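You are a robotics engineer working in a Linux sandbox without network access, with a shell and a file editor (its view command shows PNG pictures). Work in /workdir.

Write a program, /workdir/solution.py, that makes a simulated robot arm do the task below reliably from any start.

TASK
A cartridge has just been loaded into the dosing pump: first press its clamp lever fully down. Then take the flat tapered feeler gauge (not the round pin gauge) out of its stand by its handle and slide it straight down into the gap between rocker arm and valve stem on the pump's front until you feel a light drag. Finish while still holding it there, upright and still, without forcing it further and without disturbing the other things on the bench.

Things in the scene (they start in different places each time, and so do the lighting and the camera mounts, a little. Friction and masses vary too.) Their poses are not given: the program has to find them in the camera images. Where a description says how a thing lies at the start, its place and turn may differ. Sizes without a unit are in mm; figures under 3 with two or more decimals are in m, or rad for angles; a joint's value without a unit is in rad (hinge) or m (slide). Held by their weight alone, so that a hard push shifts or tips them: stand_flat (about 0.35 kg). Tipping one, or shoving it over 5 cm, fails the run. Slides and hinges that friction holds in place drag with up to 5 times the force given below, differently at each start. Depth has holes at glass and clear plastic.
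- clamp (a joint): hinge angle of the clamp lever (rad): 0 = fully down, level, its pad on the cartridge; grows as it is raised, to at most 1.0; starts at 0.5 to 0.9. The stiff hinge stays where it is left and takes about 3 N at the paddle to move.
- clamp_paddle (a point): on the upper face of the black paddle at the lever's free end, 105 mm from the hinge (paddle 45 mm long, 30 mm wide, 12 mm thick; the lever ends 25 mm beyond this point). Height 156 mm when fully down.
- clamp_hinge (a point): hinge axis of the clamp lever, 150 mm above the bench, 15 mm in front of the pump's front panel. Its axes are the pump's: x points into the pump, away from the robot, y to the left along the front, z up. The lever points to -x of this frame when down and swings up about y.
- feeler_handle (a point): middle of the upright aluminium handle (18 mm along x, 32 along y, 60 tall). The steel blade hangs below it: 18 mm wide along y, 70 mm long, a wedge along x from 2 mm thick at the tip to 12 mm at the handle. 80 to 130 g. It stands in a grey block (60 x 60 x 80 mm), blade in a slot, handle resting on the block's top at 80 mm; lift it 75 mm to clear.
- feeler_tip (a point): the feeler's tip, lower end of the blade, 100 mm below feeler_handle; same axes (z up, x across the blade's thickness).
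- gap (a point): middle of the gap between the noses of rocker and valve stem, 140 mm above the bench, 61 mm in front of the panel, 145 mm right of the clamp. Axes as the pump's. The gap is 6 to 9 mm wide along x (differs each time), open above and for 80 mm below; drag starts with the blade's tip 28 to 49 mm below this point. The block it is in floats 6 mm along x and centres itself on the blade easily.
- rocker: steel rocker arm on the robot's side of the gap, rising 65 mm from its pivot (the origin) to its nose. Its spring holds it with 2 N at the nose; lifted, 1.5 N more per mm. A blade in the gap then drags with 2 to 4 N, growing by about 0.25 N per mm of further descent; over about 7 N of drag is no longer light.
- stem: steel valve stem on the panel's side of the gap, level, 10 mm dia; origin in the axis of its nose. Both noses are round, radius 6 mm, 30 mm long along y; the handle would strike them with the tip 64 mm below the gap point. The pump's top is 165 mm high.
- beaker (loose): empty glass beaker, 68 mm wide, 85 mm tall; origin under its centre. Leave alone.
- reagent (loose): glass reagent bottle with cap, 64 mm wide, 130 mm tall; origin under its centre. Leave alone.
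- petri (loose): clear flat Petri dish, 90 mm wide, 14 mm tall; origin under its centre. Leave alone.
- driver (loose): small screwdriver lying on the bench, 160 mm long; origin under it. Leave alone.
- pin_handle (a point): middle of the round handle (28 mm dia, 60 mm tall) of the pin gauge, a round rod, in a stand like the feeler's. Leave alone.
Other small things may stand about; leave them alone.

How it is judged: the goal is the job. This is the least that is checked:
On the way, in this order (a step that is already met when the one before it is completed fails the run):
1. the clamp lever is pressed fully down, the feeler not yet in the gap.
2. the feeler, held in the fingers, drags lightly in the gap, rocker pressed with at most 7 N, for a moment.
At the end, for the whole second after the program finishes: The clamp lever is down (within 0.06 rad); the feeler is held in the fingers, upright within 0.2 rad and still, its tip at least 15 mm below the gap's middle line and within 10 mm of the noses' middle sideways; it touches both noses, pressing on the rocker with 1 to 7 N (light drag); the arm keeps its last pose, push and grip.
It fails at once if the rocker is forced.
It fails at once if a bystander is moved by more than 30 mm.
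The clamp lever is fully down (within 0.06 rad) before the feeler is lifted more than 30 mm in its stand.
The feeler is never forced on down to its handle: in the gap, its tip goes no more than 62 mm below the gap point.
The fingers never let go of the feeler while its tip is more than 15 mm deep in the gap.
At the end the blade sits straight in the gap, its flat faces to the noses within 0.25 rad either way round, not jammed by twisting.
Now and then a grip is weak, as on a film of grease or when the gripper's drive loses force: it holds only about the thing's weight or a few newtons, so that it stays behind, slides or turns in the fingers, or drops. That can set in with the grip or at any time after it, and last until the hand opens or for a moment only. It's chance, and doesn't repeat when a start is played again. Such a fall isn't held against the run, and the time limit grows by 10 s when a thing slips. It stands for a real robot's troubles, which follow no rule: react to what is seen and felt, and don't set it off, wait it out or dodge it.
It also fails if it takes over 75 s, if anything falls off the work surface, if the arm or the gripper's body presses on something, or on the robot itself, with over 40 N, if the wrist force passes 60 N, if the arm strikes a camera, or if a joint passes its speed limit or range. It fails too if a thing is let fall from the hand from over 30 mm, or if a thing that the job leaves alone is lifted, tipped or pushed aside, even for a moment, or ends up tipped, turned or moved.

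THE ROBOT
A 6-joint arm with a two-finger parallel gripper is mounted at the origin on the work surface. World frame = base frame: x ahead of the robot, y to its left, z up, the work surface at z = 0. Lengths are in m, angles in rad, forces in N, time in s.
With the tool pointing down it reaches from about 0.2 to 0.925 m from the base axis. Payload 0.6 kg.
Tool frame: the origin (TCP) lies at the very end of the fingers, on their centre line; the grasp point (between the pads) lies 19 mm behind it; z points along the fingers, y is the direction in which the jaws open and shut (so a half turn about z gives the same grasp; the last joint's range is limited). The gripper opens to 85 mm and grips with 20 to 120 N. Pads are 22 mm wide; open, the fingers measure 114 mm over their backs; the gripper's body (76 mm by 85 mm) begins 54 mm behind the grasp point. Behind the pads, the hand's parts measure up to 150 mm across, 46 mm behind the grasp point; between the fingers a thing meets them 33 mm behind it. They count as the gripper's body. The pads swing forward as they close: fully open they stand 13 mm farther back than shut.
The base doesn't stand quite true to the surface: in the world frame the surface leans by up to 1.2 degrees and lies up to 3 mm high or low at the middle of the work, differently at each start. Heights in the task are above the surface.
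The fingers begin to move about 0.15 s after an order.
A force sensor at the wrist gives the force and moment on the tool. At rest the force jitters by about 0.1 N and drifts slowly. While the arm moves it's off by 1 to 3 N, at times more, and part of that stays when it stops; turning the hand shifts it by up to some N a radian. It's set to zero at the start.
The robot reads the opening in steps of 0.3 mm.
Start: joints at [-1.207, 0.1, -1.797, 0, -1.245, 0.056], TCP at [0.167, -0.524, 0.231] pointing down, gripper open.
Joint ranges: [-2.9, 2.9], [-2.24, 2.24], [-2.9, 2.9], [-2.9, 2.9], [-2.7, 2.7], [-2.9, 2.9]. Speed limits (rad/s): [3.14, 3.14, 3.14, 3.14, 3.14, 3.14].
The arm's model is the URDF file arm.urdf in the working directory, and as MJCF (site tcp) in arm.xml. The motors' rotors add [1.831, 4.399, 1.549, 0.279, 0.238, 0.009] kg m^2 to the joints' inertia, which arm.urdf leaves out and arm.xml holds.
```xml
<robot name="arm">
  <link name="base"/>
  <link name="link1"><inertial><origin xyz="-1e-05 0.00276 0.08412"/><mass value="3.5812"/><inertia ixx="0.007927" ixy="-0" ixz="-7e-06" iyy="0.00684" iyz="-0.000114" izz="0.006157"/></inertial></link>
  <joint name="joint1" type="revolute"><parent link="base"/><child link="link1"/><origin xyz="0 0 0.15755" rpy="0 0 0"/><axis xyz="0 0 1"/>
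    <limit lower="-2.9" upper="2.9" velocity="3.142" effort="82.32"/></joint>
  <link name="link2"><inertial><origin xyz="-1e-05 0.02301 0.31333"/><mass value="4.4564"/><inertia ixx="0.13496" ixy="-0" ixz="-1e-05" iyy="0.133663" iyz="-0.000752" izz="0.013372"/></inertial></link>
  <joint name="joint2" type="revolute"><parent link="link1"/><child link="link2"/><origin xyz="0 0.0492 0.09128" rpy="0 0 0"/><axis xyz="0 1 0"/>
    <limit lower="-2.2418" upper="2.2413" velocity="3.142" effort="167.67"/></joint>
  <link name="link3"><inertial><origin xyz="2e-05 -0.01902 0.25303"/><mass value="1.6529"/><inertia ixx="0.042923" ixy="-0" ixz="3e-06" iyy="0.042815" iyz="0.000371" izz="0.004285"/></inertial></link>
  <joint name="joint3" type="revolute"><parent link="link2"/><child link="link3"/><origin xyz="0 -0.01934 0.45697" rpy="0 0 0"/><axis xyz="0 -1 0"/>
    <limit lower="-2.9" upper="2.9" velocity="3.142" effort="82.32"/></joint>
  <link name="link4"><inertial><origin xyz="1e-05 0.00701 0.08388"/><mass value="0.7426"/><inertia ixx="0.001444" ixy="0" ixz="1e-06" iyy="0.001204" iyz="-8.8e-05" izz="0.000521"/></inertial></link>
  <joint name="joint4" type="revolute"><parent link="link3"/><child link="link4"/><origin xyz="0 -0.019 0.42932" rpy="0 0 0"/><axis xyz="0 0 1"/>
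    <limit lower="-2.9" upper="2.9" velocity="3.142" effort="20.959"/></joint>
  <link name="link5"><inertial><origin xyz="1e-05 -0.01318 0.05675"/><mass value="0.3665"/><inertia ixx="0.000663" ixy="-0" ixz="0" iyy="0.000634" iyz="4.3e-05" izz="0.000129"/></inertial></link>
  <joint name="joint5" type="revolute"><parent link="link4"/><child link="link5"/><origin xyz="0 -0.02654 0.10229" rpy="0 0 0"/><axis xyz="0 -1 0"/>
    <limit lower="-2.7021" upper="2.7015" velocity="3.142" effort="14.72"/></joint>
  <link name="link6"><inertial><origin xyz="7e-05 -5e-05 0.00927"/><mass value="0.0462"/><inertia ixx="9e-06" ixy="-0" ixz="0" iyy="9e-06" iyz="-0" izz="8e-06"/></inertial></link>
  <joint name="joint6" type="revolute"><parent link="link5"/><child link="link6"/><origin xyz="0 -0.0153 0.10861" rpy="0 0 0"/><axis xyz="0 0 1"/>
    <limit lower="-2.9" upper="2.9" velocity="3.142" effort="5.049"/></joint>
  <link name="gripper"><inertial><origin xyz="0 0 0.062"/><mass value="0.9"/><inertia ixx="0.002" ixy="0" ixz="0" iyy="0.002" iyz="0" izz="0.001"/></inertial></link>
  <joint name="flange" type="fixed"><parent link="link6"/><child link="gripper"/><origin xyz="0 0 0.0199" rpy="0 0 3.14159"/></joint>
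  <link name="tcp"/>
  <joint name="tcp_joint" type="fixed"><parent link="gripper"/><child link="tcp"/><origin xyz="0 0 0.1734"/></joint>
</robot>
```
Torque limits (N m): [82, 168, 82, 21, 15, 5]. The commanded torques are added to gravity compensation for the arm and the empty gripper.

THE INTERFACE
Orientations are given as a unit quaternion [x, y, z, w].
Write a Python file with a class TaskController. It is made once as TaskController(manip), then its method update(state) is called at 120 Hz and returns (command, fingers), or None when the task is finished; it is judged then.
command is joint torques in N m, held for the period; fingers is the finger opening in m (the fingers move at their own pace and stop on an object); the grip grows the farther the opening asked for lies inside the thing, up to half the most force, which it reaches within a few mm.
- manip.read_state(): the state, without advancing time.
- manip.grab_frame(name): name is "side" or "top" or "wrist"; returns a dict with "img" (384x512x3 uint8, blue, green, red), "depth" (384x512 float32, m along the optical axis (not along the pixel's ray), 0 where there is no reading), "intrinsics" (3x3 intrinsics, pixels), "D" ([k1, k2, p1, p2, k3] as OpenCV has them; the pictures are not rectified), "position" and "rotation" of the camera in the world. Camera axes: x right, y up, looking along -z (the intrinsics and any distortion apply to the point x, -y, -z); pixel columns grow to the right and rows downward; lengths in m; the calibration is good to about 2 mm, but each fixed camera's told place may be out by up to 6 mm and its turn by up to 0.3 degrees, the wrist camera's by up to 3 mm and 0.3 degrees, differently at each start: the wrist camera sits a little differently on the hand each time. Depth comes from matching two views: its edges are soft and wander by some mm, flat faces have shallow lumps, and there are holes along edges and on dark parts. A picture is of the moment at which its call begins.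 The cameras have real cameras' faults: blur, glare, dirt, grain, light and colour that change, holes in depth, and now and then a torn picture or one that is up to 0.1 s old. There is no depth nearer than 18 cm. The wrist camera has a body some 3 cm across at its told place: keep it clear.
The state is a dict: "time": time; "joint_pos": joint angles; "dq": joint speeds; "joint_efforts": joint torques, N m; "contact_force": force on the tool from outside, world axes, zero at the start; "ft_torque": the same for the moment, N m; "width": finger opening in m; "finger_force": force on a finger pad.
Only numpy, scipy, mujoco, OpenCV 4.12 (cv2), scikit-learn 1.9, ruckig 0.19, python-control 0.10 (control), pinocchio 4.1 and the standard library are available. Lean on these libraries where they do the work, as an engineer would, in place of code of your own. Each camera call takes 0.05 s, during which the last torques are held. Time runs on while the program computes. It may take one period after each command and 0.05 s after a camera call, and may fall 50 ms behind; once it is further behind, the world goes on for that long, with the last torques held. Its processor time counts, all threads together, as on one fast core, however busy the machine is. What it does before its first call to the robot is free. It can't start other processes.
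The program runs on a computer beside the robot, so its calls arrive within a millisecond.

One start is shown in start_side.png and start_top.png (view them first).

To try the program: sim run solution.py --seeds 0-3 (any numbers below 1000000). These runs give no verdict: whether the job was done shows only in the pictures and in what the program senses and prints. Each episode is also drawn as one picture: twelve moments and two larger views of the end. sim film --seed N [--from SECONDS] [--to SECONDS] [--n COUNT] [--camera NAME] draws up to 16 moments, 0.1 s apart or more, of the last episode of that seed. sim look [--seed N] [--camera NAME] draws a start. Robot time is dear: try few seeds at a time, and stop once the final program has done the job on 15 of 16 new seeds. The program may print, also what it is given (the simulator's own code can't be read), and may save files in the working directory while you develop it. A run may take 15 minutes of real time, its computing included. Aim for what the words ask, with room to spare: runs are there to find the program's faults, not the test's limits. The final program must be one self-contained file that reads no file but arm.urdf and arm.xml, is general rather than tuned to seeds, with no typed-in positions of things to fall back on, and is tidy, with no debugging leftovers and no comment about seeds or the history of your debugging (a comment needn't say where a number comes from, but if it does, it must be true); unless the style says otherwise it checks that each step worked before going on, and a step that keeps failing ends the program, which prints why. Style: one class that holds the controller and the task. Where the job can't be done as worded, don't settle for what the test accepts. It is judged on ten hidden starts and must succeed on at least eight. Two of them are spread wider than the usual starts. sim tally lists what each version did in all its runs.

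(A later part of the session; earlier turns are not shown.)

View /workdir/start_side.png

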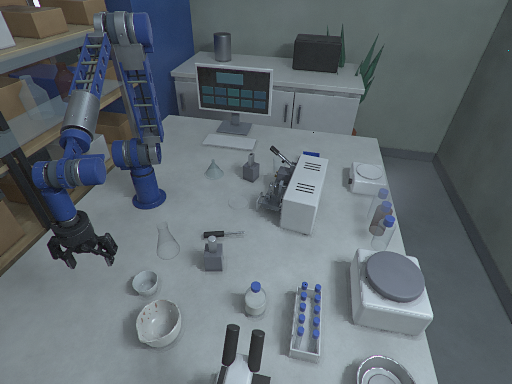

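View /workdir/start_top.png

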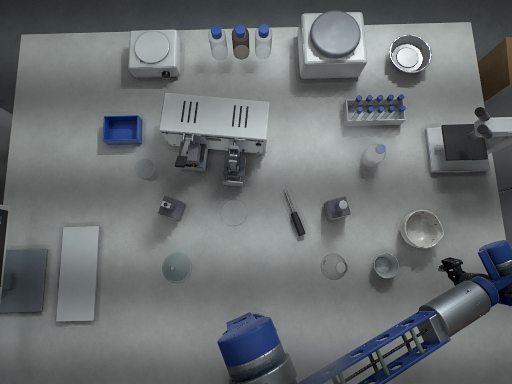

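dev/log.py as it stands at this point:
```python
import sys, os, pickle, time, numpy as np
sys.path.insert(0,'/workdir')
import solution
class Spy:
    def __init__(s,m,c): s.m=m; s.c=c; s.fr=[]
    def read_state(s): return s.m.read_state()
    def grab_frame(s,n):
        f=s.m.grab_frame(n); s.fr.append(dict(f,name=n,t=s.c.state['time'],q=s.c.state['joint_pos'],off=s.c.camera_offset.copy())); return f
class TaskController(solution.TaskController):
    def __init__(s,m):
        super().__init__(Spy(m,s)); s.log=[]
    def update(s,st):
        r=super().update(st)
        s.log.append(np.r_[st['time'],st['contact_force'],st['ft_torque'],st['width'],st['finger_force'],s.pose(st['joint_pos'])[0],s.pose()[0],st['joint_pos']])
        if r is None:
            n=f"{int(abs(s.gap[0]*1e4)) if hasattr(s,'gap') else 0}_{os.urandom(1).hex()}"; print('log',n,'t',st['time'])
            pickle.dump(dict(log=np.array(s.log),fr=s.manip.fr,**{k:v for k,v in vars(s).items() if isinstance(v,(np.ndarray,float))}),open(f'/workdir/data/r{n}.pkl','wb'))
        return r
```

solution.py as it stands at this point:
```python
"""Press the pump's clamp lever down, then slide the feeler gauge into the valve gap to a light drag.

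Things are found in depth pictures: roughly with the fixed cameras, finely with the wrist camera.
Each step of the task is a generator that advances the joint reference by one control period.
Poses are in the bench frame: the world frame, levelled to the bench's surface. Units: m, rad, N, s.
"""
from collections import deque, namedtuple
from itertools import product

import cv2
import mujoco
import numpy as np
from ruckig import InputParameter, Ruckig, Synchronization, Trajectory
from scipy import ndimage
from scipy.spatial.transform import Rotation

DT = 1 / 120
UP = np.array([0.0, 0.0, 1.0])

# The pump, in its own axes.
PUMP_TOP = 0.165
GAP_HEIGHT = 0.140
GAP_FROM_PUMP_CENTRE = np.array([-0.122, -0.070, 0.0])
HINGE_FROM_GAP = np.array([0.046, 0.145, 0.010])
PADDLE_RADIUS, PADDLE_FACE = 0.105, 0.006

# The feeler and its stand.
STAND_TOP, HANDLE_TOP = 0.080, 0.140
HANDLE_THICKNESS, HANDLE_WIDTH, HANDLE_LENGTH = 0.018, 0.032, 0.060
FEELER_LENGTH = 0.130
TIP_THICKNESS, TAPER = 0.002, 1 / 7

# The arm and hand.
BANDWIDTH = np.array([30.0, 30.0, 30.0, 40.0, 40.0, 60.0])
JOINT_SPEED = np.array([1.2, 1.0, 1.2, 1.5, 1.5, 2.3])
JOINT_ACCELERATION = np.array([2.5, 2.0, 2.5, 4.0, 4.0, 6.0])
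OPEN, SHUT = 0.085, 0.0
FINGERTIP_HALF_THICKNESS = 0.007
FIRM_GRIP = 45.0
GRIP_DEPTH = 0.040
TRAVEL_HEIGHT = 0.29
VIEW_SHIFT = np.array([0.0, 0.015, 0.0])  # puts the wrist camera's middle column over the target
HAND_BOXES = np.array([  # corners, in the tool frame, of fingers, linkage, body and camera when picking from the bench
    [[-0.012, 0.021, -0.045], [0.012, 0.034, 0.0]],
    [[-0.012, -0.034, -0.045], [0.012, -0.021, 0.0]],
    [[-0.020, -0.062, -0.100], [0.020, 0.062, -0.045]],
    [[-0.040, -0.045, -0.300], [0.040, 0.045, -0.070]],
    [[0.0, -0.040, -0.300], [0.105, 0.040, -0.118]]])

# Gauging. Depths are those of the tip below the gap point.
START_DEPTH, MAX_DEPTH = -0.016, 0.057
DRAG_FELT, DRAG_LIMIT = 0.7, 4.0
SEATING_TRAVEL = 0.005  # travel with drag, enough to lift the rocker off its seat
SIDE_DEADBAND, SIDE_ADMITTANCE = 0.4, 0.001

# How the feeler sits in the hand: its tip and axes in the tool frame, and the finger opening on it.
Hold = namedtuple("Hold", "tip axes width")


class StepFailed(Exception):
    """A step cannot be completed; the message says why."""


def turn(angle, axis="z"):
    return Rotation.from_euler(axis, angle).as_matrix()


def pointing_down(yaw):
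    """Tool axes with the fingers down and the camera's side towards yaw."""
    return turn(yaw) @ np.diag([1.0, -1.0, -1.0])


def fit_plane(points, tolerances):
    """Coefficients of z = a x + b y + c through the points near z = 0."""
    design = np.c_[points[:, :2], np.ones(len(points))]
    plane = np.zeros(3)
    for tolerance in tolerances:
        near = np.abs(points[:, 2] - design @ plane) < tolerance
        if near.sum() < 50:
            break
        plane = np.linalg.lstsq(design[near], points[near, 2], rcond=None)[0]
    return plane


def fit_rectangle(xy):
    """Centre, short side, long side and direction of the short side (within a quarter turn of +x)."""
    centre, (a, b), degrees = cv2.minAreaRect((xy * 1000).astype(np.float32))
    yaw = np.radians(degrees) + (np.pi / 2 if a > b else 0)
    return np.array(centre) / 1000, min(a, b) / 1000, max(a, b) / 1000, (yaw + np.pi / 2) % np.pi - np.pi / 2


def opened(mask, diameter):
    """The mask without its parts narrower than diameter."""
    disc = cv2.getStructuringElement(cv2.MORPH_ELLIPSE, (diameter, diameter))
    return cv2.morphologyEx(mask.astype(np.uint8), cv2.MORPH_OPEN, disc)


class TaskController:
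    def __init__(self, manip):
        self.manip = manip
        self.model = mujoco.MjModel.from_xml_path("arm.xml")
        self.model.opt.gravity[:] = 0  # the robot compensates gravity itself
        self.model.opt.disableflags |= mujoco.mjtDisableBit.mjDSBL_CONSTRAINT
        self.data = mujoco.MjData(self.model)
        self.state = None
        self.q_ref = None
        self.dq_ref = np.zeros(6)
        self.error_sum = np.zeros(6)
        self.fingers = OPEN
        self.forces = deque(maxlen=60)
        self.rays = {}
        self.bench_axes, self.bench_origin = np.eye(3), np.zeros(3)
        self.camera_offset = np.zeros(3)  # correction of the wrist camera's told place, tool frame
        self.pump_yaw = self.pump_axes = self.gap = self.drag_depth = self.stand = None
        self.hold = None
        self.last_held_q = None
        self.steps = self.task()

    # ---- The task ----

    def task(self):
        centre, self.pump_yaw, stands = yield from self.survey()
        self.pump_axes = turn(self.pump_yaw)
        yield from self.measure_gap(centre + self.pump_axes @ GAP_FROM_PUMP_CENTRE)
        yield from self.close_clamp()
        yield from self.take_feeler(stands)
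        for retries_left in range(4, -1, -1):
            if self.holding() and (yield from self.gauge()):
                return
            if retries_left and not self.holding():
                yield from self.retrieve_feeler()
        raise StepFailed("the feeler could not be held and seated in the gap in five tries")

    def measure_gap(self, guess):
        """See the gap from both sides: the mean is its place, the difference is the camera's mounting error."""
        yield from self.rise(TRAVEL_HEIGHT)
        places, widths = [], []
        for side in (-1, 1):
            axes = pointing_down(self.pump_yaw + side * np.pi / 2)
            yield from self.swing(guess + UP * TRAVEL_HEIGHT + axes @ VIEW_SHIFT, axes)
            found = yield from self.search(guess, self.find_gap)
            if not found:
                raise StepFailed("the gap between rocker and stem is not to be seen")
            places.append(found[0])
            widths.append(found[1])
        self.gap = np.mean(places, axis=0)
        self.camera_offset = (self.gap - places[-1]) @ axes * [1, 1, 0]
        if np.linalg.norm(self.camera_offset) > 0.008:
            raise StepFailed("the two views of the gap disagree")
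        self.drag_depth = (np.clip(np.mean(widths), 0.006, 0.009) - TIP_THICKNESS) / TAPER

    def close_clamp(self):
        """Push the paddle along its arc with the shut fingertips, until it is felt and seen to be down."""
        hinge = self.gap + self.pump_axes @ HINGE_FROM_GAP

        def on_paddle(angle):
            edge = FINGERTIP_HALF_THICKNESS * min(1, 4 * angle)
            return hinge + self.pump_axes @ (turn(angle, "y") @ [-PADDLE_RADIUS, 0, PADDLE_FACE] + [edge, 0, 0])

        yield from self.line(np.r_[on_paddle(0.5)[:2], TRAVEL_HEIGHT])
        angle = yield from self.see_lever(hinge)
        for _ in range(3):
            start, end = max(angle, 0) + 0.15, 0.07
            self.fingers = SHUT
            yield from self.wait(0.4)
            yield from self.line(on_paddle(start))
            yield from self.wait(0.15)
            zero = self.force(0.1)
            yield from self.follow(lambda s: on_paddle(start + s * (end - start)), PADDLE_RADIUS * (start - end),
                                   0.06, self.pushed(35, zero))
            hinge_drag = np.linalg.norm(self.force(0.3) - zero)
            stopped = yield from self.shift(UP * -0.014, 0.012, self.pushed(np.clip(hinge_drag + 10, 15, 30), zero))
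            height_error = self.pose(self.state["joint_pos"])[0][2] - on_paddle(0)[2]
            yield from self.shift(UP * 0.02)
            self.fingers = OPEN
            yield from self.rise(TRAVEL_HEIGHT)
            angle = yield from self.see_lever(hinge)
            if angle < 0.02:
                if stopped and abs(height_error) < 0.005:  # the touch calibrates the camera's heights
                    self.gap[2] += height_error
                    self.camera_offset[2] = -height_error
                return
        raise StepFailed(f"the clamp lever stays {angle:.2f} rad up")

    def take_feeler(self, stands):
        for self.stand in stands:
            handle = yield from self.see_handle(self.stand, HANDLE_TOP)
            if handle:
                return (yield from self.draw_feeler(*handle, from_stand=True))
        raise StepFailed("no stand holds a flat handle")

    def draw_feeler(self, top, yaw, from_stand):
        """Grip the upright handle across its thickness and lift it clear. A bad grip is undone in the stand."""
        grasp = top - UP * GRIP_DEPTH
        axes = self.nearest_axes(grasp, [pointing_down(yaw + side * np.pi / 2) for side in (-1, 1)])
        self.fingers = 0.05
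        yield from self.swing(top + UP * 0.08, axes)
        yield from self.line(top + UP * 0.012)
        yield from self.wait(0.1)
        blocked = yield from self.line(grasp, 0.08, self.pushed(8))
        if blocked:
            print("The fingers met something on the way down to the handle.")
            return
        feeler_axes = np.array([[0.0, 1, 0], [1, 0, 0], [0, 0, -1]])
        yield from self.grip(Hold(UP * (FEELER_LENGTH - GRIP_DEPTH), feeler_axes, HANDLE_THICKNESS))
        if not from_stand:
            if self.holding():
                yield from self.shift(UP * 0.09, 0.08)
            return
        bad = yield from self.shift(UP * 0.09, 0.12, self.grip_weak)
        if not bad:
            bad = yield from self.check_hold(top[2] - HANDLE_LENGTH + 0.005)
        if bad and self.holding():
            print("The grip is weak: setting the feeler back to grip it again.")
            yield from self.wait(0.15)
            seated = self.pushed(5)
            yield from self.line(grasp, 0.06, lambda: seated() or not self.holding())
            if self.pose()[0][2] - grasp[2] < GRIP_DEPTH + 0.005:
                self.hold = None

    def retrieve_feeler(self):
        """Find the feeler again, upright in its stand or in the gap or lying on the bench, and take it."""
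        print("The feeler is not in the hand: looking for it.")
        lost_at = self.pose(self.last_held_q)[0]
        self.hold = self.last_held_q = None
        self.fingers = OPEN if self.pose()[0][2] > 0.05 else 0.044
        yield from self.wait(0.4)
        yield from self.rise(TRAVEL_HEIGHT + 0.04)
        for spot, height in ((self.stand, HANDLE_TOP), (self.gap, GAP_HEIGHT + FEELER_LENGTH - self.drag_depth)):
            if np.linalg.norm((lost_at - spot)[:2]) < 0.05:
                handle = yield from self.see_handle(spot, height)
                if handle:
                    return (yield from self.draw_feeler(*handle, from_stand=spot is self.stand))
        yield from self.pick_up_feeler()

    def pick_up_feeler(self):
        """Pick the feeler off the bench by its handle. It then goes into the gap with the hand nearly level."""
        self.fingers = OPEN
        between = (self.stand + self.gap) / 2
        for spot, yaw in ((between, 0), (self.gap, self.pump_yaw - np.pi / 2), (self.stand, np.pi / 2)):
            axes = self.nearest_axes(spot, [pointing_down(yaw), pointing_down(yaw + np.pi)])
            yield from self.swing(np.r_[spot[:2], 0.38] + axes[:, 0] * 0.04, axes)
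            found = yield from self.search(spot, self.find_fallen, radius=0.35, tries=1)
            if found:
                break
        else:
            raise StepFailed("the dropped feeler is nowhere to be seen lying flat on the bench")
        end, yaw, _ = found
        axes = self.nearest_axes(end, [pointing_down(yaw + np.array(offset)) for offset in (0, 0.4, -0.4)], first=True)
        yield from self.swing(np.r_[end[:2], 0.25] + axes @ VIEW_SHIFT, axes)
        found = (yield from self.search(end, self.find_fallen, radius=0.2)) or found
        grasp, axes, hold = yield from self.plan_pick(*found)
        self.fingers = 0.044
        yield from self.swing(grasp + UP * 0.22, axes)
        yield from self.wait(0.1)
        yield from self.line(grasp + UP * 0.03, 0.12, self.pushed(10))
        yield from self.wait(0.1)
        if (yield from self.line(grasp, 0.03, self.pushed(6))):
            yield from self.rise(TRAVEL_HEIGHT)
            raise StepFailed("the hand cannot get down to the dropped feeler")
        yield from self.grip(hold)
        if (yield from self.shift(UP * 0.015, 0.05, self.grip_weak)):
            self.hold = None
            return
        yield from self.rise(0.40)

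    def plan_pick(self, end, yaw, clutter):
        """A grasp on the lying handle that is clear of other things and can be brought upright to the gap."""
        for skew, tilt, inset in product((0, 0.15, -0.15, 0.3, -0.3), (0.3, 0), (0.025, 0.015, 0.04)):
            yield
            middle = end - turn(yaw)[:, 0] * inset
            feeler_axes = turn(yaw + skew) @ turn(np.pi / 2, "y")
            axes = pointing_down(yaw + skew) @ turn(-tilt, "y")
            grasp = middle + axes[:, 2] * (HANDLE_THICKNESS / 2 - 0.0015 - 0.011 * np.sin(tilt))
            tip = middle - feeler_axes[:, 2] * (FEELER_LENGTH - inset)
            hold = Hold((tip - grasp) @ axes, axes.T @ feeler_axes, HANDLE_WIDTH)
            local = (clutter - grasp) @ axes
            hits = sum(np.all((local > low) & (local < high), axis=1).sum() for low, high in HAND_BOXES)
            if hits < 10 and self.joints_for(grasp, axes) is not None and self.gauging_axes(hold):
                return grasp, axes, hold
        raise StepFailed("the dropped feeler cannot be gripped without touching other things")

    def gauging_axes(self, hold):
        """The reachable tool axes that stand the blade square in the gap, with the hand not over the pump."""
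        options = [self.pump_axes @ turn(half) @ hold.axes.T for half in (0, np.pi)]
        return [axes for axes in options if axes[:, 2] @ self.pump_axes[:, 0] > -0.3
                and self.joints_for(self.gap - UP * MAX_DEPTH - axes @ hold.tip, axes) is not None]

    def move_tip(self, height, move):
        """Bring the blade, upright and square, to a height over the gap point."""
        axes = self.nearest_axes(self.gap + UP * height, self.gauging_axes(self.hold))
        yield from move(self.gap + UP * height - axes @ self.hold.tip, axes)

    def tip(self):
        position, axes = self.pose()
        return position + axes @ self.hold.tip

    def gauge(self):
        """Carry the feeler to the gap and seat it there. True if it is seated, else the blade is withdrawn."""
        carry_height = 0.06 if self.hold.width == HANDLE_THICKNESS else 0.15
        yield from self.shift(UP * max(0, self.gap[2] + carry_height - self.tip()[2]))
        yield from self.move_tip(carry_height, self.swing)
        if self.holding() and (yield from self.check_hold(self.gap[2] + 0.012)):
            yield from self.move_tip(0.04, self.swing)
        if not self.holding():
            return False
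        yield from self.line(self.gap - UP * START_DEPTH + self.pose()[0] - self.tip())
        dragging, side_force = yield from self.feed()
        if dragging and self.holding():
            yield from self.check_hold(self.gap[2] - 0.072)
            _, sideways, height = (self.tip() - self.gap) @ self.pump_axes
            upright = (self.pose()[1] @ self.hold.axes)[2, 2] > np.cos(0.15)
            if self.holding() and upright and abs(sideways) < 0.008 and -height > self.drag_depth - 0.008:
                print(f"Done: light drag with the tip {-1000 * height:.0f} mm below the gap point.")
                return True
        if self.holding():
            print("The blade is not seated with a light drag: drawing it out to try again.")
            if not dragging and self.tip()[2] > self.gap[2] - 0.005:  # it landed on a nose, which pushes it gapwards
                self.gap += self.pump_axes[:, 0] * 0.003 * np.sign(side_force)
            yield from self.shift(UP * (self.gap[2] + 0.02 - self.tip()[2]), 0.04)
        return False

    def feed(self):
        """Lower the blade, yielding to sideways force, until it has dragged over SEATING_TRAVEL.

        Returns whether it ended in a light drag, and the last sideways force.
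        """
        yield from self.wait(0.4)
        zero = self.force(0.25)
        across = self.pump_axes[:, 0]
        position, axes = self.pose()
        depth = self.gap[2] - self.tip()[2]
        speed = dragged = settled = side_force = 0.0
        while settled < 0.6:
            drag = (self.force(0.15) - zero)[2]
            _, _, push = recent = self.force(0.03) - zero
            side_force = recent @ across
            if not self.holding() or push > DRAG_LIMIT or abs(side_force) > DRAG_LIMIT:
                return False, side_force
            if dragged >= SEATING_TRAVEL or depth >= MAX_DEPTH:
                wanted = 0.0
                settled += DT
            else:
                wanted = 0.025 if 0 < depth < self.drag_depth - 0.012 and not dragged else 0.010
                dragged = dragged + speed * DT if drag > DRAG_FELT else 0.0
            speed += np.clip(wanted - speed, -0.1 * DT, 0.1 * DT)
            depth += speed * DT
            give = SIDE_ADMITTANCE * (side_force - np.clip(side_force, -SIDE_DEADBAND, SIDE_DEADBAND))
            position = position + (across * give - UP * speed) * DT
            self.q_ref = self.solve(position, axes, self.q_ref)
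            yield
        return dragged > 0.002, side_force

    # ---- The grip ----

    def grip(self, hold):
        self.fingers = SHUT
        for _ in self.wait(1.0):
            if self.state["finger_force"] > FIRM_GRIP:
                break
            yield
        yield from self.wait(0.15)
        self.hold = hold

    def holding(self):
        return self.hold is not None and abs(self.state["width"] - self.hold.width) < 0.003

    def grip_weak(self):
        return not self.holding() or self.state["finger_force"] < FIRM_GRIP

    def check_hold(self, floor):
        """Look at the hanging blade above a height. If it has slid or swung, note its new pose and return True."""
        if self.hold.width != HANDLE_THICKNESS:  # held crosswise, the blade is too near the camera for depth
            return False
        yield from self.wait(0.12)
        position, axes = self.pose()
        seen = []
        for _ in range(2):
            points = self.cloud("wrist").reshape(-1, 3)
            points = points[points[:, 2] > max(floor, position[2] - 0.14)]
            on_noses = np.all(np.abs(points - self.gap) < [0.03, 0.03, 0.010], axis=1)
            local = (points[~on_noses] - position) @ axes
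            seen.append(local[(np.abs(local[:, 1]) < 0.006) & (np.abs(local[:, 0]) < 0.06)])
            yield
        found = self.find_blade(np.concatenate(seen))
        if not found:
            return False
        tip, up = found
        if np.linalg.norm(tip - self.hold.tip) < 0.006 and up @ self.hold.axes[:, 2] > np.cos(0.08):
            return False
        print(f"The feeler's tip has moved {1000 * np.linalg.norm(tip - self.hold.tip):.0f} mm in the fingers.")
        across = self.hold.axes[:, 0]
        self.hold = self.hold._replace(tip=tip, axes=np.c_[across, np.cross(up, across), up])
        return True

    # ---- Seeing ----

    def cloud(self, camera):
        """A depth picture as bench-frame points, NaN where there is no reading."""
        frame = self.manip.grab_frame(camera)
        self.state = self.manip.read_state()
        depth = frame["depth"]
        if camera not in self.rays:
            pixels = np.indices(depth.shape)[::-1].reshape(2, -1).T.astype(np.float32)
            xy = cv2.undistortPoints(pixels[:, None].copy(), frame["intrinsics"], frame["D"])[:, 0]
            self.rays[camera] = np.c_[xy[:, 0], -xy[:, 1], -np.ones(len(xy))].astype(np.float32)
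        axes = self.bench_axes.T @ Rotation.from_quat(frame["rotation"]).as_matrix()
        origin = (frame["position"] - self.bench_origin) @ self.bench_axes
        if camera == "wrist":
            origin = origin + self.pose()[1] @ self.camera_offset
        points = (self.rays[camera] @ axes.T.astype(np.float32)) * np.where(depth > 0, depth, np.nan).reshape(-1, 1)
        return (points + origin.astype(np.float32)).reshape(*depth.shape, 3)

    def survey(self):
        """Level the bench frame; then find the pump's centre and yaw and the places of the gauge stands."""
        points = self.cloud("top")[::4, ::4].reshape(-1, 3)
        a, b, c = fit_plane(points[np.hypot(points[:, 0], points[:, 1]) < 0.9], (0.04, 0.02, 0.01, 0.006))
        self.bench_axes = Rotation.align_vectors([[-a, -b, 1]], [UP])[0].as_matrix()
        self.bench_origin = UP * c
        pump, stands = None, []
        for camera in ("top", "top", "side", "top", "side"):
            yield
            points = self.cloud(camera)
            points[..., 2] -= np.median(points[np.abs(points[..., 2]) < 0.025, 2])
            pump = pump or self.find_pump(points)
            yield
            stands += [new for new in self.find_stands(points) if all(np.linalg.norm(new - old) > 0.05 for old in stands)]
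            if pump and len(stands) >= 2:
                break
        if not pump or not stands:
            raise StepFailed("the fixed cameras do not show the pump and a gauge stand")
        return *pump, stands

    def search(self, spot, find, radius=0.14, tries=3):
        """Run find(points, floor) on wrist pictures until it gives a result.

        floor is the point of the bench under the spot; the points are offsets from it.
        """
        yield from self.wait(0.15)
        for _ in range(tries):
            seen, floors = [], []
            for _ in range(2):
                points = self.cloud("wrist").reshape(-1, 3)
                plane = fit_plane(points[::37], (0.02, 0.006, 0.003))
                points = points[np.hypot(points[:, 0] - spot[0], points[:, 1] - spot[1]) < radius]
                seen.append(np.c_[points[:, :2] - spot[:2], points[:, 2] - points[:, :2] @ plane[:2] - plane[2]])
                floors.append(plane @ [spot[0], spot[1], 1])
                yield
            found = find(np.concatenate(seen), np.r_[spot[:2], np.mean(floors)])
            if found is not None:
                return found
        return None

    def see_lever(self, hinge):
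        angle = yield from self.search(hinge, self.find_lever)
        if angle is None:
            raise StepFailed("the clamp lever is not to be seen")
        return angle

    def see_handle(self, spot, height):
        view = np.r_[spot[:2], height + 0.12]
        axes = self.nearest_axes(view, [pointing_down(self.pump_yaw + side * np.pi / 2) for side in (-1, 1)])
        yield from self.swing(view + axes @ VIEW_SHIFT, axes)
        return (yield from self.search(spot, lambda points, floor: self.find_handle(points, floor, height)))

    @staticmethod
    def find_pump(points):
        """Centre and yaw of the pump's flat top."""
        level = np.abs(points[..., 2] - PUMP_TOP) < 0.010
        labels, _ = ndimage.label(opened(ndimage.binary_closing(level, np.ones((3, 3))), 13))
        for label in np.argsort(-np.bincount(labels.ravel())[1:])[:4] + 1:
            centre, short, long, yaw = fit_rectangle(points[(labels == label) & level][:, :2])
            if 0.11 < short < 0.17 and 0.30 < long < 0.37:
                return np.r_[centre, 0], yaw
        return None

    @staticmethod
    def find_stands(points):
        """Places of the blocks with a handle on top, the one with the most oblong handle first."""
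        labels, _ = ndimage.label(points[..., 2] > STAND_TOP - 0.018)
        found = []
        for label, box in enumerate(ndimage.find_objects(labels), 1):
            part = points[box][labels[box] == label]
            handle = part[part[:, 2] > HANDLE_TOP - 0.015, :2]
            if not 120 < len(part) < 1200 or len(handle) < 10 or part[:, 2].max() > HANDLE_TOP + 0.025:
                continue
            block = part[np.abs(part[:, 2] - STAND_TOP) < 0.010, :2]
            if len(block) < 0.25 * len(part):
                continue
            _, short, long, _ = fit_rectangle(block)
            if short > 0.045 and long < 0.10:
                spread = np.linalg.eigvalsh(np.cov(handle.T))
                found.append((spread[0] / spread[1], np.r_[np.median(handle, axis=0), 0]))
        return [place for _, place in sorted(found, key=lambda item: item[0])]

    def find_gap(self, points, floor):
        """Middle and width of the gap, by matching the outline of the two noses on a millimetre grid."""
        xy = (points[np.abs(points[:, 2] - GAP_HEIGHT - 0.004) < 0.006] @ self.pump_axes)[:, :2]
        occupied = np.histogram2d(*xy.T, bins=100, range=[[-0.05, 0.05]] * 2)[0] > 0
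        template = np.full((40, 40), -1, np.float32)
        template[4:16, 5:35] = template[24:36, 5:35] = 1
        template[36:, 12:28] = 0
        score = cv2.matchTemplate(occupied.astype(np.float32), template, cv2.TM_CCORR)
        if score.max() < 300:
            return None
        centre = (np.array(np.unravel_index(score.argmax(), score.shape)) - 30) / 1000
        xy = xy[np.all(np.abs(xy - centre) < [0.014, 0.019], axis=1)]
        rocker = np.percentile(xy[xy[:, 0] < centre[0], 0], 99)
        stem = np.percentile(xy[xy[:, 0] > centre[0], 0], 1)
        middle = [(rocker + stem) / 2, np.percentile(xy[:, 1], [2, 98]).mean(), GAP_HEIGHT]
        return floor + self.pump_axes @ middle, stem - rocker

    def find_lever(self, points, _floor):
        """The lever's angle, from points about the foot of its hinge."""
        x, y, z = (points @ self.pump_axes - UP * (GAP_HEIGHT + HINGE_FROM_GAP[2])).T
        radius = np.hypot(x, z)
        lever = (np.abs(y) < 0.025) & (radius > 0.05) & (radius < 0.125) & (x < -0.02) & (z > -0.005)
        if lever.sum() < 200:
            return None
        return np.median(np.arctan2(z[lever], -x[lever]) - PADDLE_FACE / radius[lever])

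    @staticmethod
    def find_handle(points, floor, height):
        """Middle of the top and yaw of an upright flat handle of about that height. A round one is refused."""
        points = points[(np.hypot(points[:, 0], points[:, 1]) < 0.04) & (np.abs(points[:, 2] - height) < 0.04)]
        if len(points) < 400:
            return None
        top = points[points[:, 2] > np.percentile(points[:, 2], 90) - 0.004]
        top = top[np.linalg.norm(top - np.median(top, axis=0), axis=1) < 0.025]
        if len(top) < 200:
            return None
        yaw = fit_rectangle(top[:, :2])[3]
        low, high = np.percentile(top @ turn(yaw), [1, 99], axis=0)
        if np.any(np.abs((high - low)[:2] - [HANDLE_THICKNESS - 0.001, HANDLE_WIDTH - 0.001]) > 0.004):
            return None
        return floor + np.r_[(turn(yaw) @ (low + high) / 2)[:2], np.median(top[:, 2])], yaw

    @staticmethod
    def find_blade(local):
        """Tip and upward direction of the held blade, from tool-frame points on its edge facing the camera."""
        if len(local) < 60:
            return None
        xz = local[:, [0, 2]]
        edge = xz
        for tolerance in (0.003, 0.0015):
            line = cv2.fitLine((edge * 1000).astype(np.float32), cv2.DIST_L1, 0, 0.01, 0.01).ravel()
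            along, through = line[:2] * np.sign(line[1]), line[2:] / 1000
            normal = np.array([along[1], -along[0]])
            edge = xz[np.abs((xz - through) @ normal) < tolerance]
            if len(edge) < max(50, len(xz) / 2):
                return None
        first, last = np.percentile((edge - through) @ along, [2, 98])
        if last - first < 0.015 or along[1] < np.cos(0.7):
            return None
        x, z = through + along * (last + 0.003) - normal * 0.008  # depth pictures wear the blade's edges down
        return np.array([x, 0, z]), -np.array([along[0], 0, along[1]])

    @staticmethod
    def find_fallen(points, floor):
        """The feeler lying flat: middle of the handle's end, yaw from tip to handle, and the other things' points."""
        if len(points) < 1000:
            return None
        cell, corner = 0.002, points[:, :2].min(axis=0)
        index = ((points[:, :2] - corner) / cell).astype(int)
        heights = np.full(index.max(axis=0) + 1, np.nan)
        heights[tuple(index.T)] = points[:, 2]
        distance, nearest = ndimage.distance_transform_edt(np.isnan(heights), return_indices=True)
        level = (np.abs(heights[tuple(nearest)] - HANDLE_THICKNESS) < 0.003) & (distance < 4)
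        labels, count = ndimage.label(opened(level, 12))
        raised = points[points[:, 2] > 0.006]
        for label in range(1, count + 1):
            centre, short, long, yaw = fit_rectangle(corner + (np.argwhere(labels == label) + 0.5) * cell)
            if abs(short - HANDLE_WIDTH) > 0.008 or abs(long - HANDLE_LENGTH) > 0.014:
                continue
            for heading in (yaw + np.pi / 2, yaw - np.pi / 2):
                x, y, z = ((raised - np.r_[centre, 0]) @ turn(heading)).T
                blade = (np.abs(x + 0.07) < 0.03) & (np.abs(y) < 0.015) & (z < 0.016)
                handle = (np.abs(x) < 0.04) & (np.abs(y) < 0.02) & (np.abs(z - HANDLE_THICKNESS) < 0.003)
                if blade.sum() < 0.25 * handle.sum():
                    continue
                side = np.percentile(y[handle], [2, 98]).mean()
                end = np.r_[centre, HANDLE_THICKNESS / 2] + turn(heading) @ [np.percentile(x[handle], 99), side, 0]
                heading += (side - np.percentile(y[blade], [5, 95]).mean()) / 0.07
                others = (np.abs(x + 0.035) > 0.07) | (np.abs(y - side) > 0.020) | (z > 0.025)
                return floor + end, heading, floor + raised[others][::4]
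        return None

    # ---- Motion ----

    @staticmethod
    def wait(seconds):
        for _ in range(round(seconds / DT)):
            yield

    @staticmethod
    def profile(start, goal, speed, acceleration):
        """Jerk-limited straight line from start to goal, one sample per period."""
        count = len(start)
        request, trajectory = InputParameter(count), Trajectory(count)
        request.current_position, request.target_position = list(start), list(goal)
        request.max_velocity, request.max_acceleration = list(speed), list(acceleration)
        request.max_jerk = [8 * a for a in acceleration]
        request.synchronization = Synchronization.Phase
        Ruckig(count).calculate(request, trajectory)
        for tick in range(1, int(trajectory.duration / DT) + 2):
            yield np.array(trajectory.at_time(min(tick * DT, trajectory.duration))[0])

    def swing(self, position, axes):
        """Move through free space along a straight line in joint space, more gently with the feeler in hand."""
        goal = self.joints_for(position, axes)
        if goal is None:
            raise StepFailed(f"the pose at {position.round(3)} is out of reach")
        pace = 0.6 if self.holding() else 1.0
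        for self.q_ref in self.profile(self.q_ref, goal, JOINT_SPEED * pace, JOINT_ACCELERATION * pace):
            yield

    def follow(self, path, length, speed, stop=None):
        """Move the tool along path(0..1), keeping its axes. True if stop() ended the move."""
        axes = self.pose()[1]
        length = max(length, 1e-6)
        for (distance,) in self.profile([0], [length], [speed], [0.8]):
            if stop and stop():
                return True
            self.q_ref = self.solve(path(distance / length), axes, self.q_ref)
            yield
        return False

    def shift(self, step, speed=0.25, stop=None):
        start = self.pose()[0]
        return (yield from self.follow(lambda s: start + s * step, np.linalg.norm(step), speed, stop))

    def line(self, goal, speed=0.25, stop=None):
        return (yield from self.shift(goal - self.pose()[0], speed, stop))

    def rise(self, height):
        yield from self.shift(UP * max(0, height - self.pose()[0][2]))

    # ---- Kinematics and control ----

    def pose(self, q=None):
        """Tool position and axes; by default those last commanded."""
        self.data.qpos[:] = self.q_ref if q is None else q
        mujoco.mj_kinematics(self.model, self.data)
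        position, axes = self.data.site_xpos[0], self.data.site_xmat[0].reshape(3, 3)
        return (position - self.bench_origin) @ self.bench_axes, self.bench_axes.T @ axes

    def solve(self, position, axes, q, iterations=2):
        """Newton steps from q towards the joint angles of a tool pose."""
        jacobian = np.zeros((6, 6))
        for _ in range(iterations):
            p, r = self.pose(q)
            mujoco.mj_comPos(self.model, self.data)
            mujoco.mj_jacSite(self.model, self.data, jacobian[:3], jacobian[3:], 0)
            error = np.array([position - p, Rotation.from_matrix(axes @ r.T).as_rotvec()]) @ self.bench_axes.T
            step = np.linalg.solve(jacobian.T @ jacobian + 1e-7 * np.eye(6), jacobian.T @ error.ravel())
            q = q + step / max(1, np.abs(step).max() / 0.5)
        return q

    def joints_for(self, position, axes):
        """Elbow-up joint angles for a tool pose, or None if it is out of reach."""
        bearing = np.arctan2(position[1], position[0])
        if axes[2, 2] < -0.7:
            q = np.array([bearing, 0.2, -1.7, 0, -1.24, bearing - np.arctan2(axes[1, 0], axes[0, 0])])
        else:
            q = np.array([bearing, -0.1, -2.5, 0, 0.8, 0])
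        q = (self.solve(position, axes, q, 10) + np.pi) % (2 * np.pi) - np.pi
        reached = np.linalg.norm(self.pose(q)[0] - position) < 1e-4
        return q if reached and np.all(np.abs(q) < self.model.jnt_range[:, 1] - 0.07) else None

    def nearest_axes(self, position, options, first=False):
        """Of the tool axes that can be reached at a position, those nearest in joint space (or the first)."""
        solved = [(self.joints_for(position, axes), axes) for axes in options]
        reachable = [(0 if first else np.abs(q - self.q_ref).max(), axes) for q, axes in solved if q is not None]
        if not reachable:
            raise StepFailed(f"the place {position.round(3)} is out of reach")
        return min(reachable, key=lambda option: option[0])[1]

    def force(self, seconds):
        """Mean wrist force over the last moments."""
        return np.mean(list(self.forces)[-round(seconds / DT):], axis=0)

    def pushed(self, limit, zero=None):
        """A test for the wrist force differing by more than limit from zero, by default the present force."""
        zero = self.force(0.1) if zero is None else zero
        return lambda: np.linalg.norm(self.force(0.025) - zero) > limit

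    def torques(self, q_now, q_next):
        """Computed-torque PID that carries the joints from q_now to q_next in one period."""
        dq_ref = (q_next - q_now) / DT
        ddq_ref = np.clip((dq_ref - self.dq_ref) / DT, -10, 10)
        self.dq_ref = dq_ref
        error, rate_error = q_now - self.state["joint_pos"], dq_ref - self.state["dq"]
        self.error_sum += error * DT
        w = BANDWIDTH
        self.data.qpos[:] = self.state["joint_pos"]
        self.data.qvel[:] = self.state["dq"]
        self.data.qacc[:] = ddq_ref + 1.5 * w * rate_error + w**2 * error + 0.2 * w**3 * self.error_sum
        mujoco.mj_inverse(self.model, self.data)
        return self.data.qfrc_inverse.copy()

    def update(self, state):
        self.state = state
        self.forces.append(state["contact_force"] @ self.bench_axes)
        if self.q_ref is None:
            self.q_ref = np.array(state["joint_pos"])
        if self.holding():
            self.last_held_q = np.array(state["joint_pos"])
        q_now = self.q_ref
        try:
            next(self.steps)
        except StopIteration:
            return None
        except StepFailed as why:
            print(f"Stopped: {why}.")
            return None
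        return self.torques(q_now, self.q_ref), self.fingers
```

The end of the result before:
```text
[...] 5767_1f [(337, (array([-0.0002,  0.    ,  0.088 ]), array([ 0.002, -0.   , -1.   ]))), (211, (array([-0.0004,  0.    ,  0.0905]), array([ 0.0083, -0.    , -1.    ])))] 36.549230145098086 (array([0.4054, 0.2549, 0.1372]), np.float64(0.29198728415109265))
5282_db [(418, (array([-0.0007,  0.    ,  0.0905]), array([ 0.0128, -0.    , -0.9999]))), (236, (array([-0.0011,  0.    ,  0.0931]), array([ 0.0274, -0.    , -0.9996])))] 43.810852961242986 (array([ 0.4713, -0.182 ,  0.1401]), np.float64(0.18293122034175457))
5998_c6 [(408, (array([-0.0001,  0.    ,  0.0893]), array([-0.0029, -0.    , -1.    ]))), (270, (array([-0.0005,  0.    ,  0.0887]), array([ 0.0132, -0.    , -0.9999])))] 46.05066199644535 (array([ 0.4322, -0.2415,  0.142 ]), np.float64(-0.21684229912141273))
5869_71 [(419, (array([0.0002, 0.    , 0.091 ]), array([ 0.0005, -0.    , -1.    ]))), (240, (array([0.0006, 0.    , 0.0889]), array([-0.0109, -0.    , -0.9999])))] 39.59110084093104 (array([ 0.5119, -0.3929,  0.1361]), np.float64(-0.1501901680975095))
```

```bash
cd /workdir; python3 - <<'E'
s=open('solution.py').read()
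def r(a,b):
    global s
    assert s.count(a)==1,a
    s=s.replace(a,b)
r("OPEN, SHUT = 0.085, 0.0","OPEN, AJAR, SHUT = 0.085, 0.044, 0.0")
r("self.fingers = 0.05\n","self.fingers = AJAR\n")
r("OPEN if self.pose()[0][2] > 0.05 else 0.044","AJAR")
r("self.fingers = 0.044","self.fingers = AJAR")
r("""        yield from self.wait(0.15)
        self.hold = hold
""","""        yield from self.wait(0.15)
        self.hold = hold if abs(self.state["width"] - hold.width) < 0.003 else None
""")
r("""abs(self.state["width"] - self.hold.width) < 0.003""","""self.state["width"] > self.hold.width - 0.004""")
r("self.hold.tip) < 0.006","self.hold.tip) < 0.007")
r("yaw + np.array(offset)","yaw + offset")
open('solution.py','w').write(s)
E
sim run dev/log.py --seeds 20-23
```

```text
seed 20: ran (25.88 s)
  peaks (forces smoothed over 0.04 s; joint_speed as a share of its limit): {'wrist_N': 22.25, 'joint_speed': 0.69}
  printed:
    Done: light drag with the tip 36 mm below the gap point.
    log 6068_ce t 24.5833
seed 21: ran (27.75 s)
  peaks (forces smoothed over 0.04 s; joint_speed as a share of its limit): {'wrist_N': 20.1, 'joint_speed': 0.69}
  printed:
    Done: light drag with the tip 54 mm below the gap point.
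    log 5725_4b t 26.45
seed 22: ran (27.43 s)
  peaks (forces smoothed over 0.04 s; joint_speed as a share of its limit): {'wrist_N': 14.26, 'joint_speed': 0.69}
  printed:
    Done: light drag with the tip 54 mm below the gap point.
    log 6147_a1 t 26.1333
seed 23: ran (27.27 s)
  peaks (forces smoothed over 0.04 s; joint_speed as a share of its limit): {'wrist_N': 14.79, 'joint_speed': 0.69}
  printed:
    Done: light drag with the tip 52 mm below the gap point.
    log 4971_c1 t 25.9667
seed 20 drawn, picture: /workdir/pics/film_27_20.png
seed 21 drawn, picture: /workdir/pics/film_27_21.png
seed 22 drawn, picture: /workdir/pics/film_27_22.png
seed 23 drawn, picture: /workdir/pics/film_27_23.png
4 run
```

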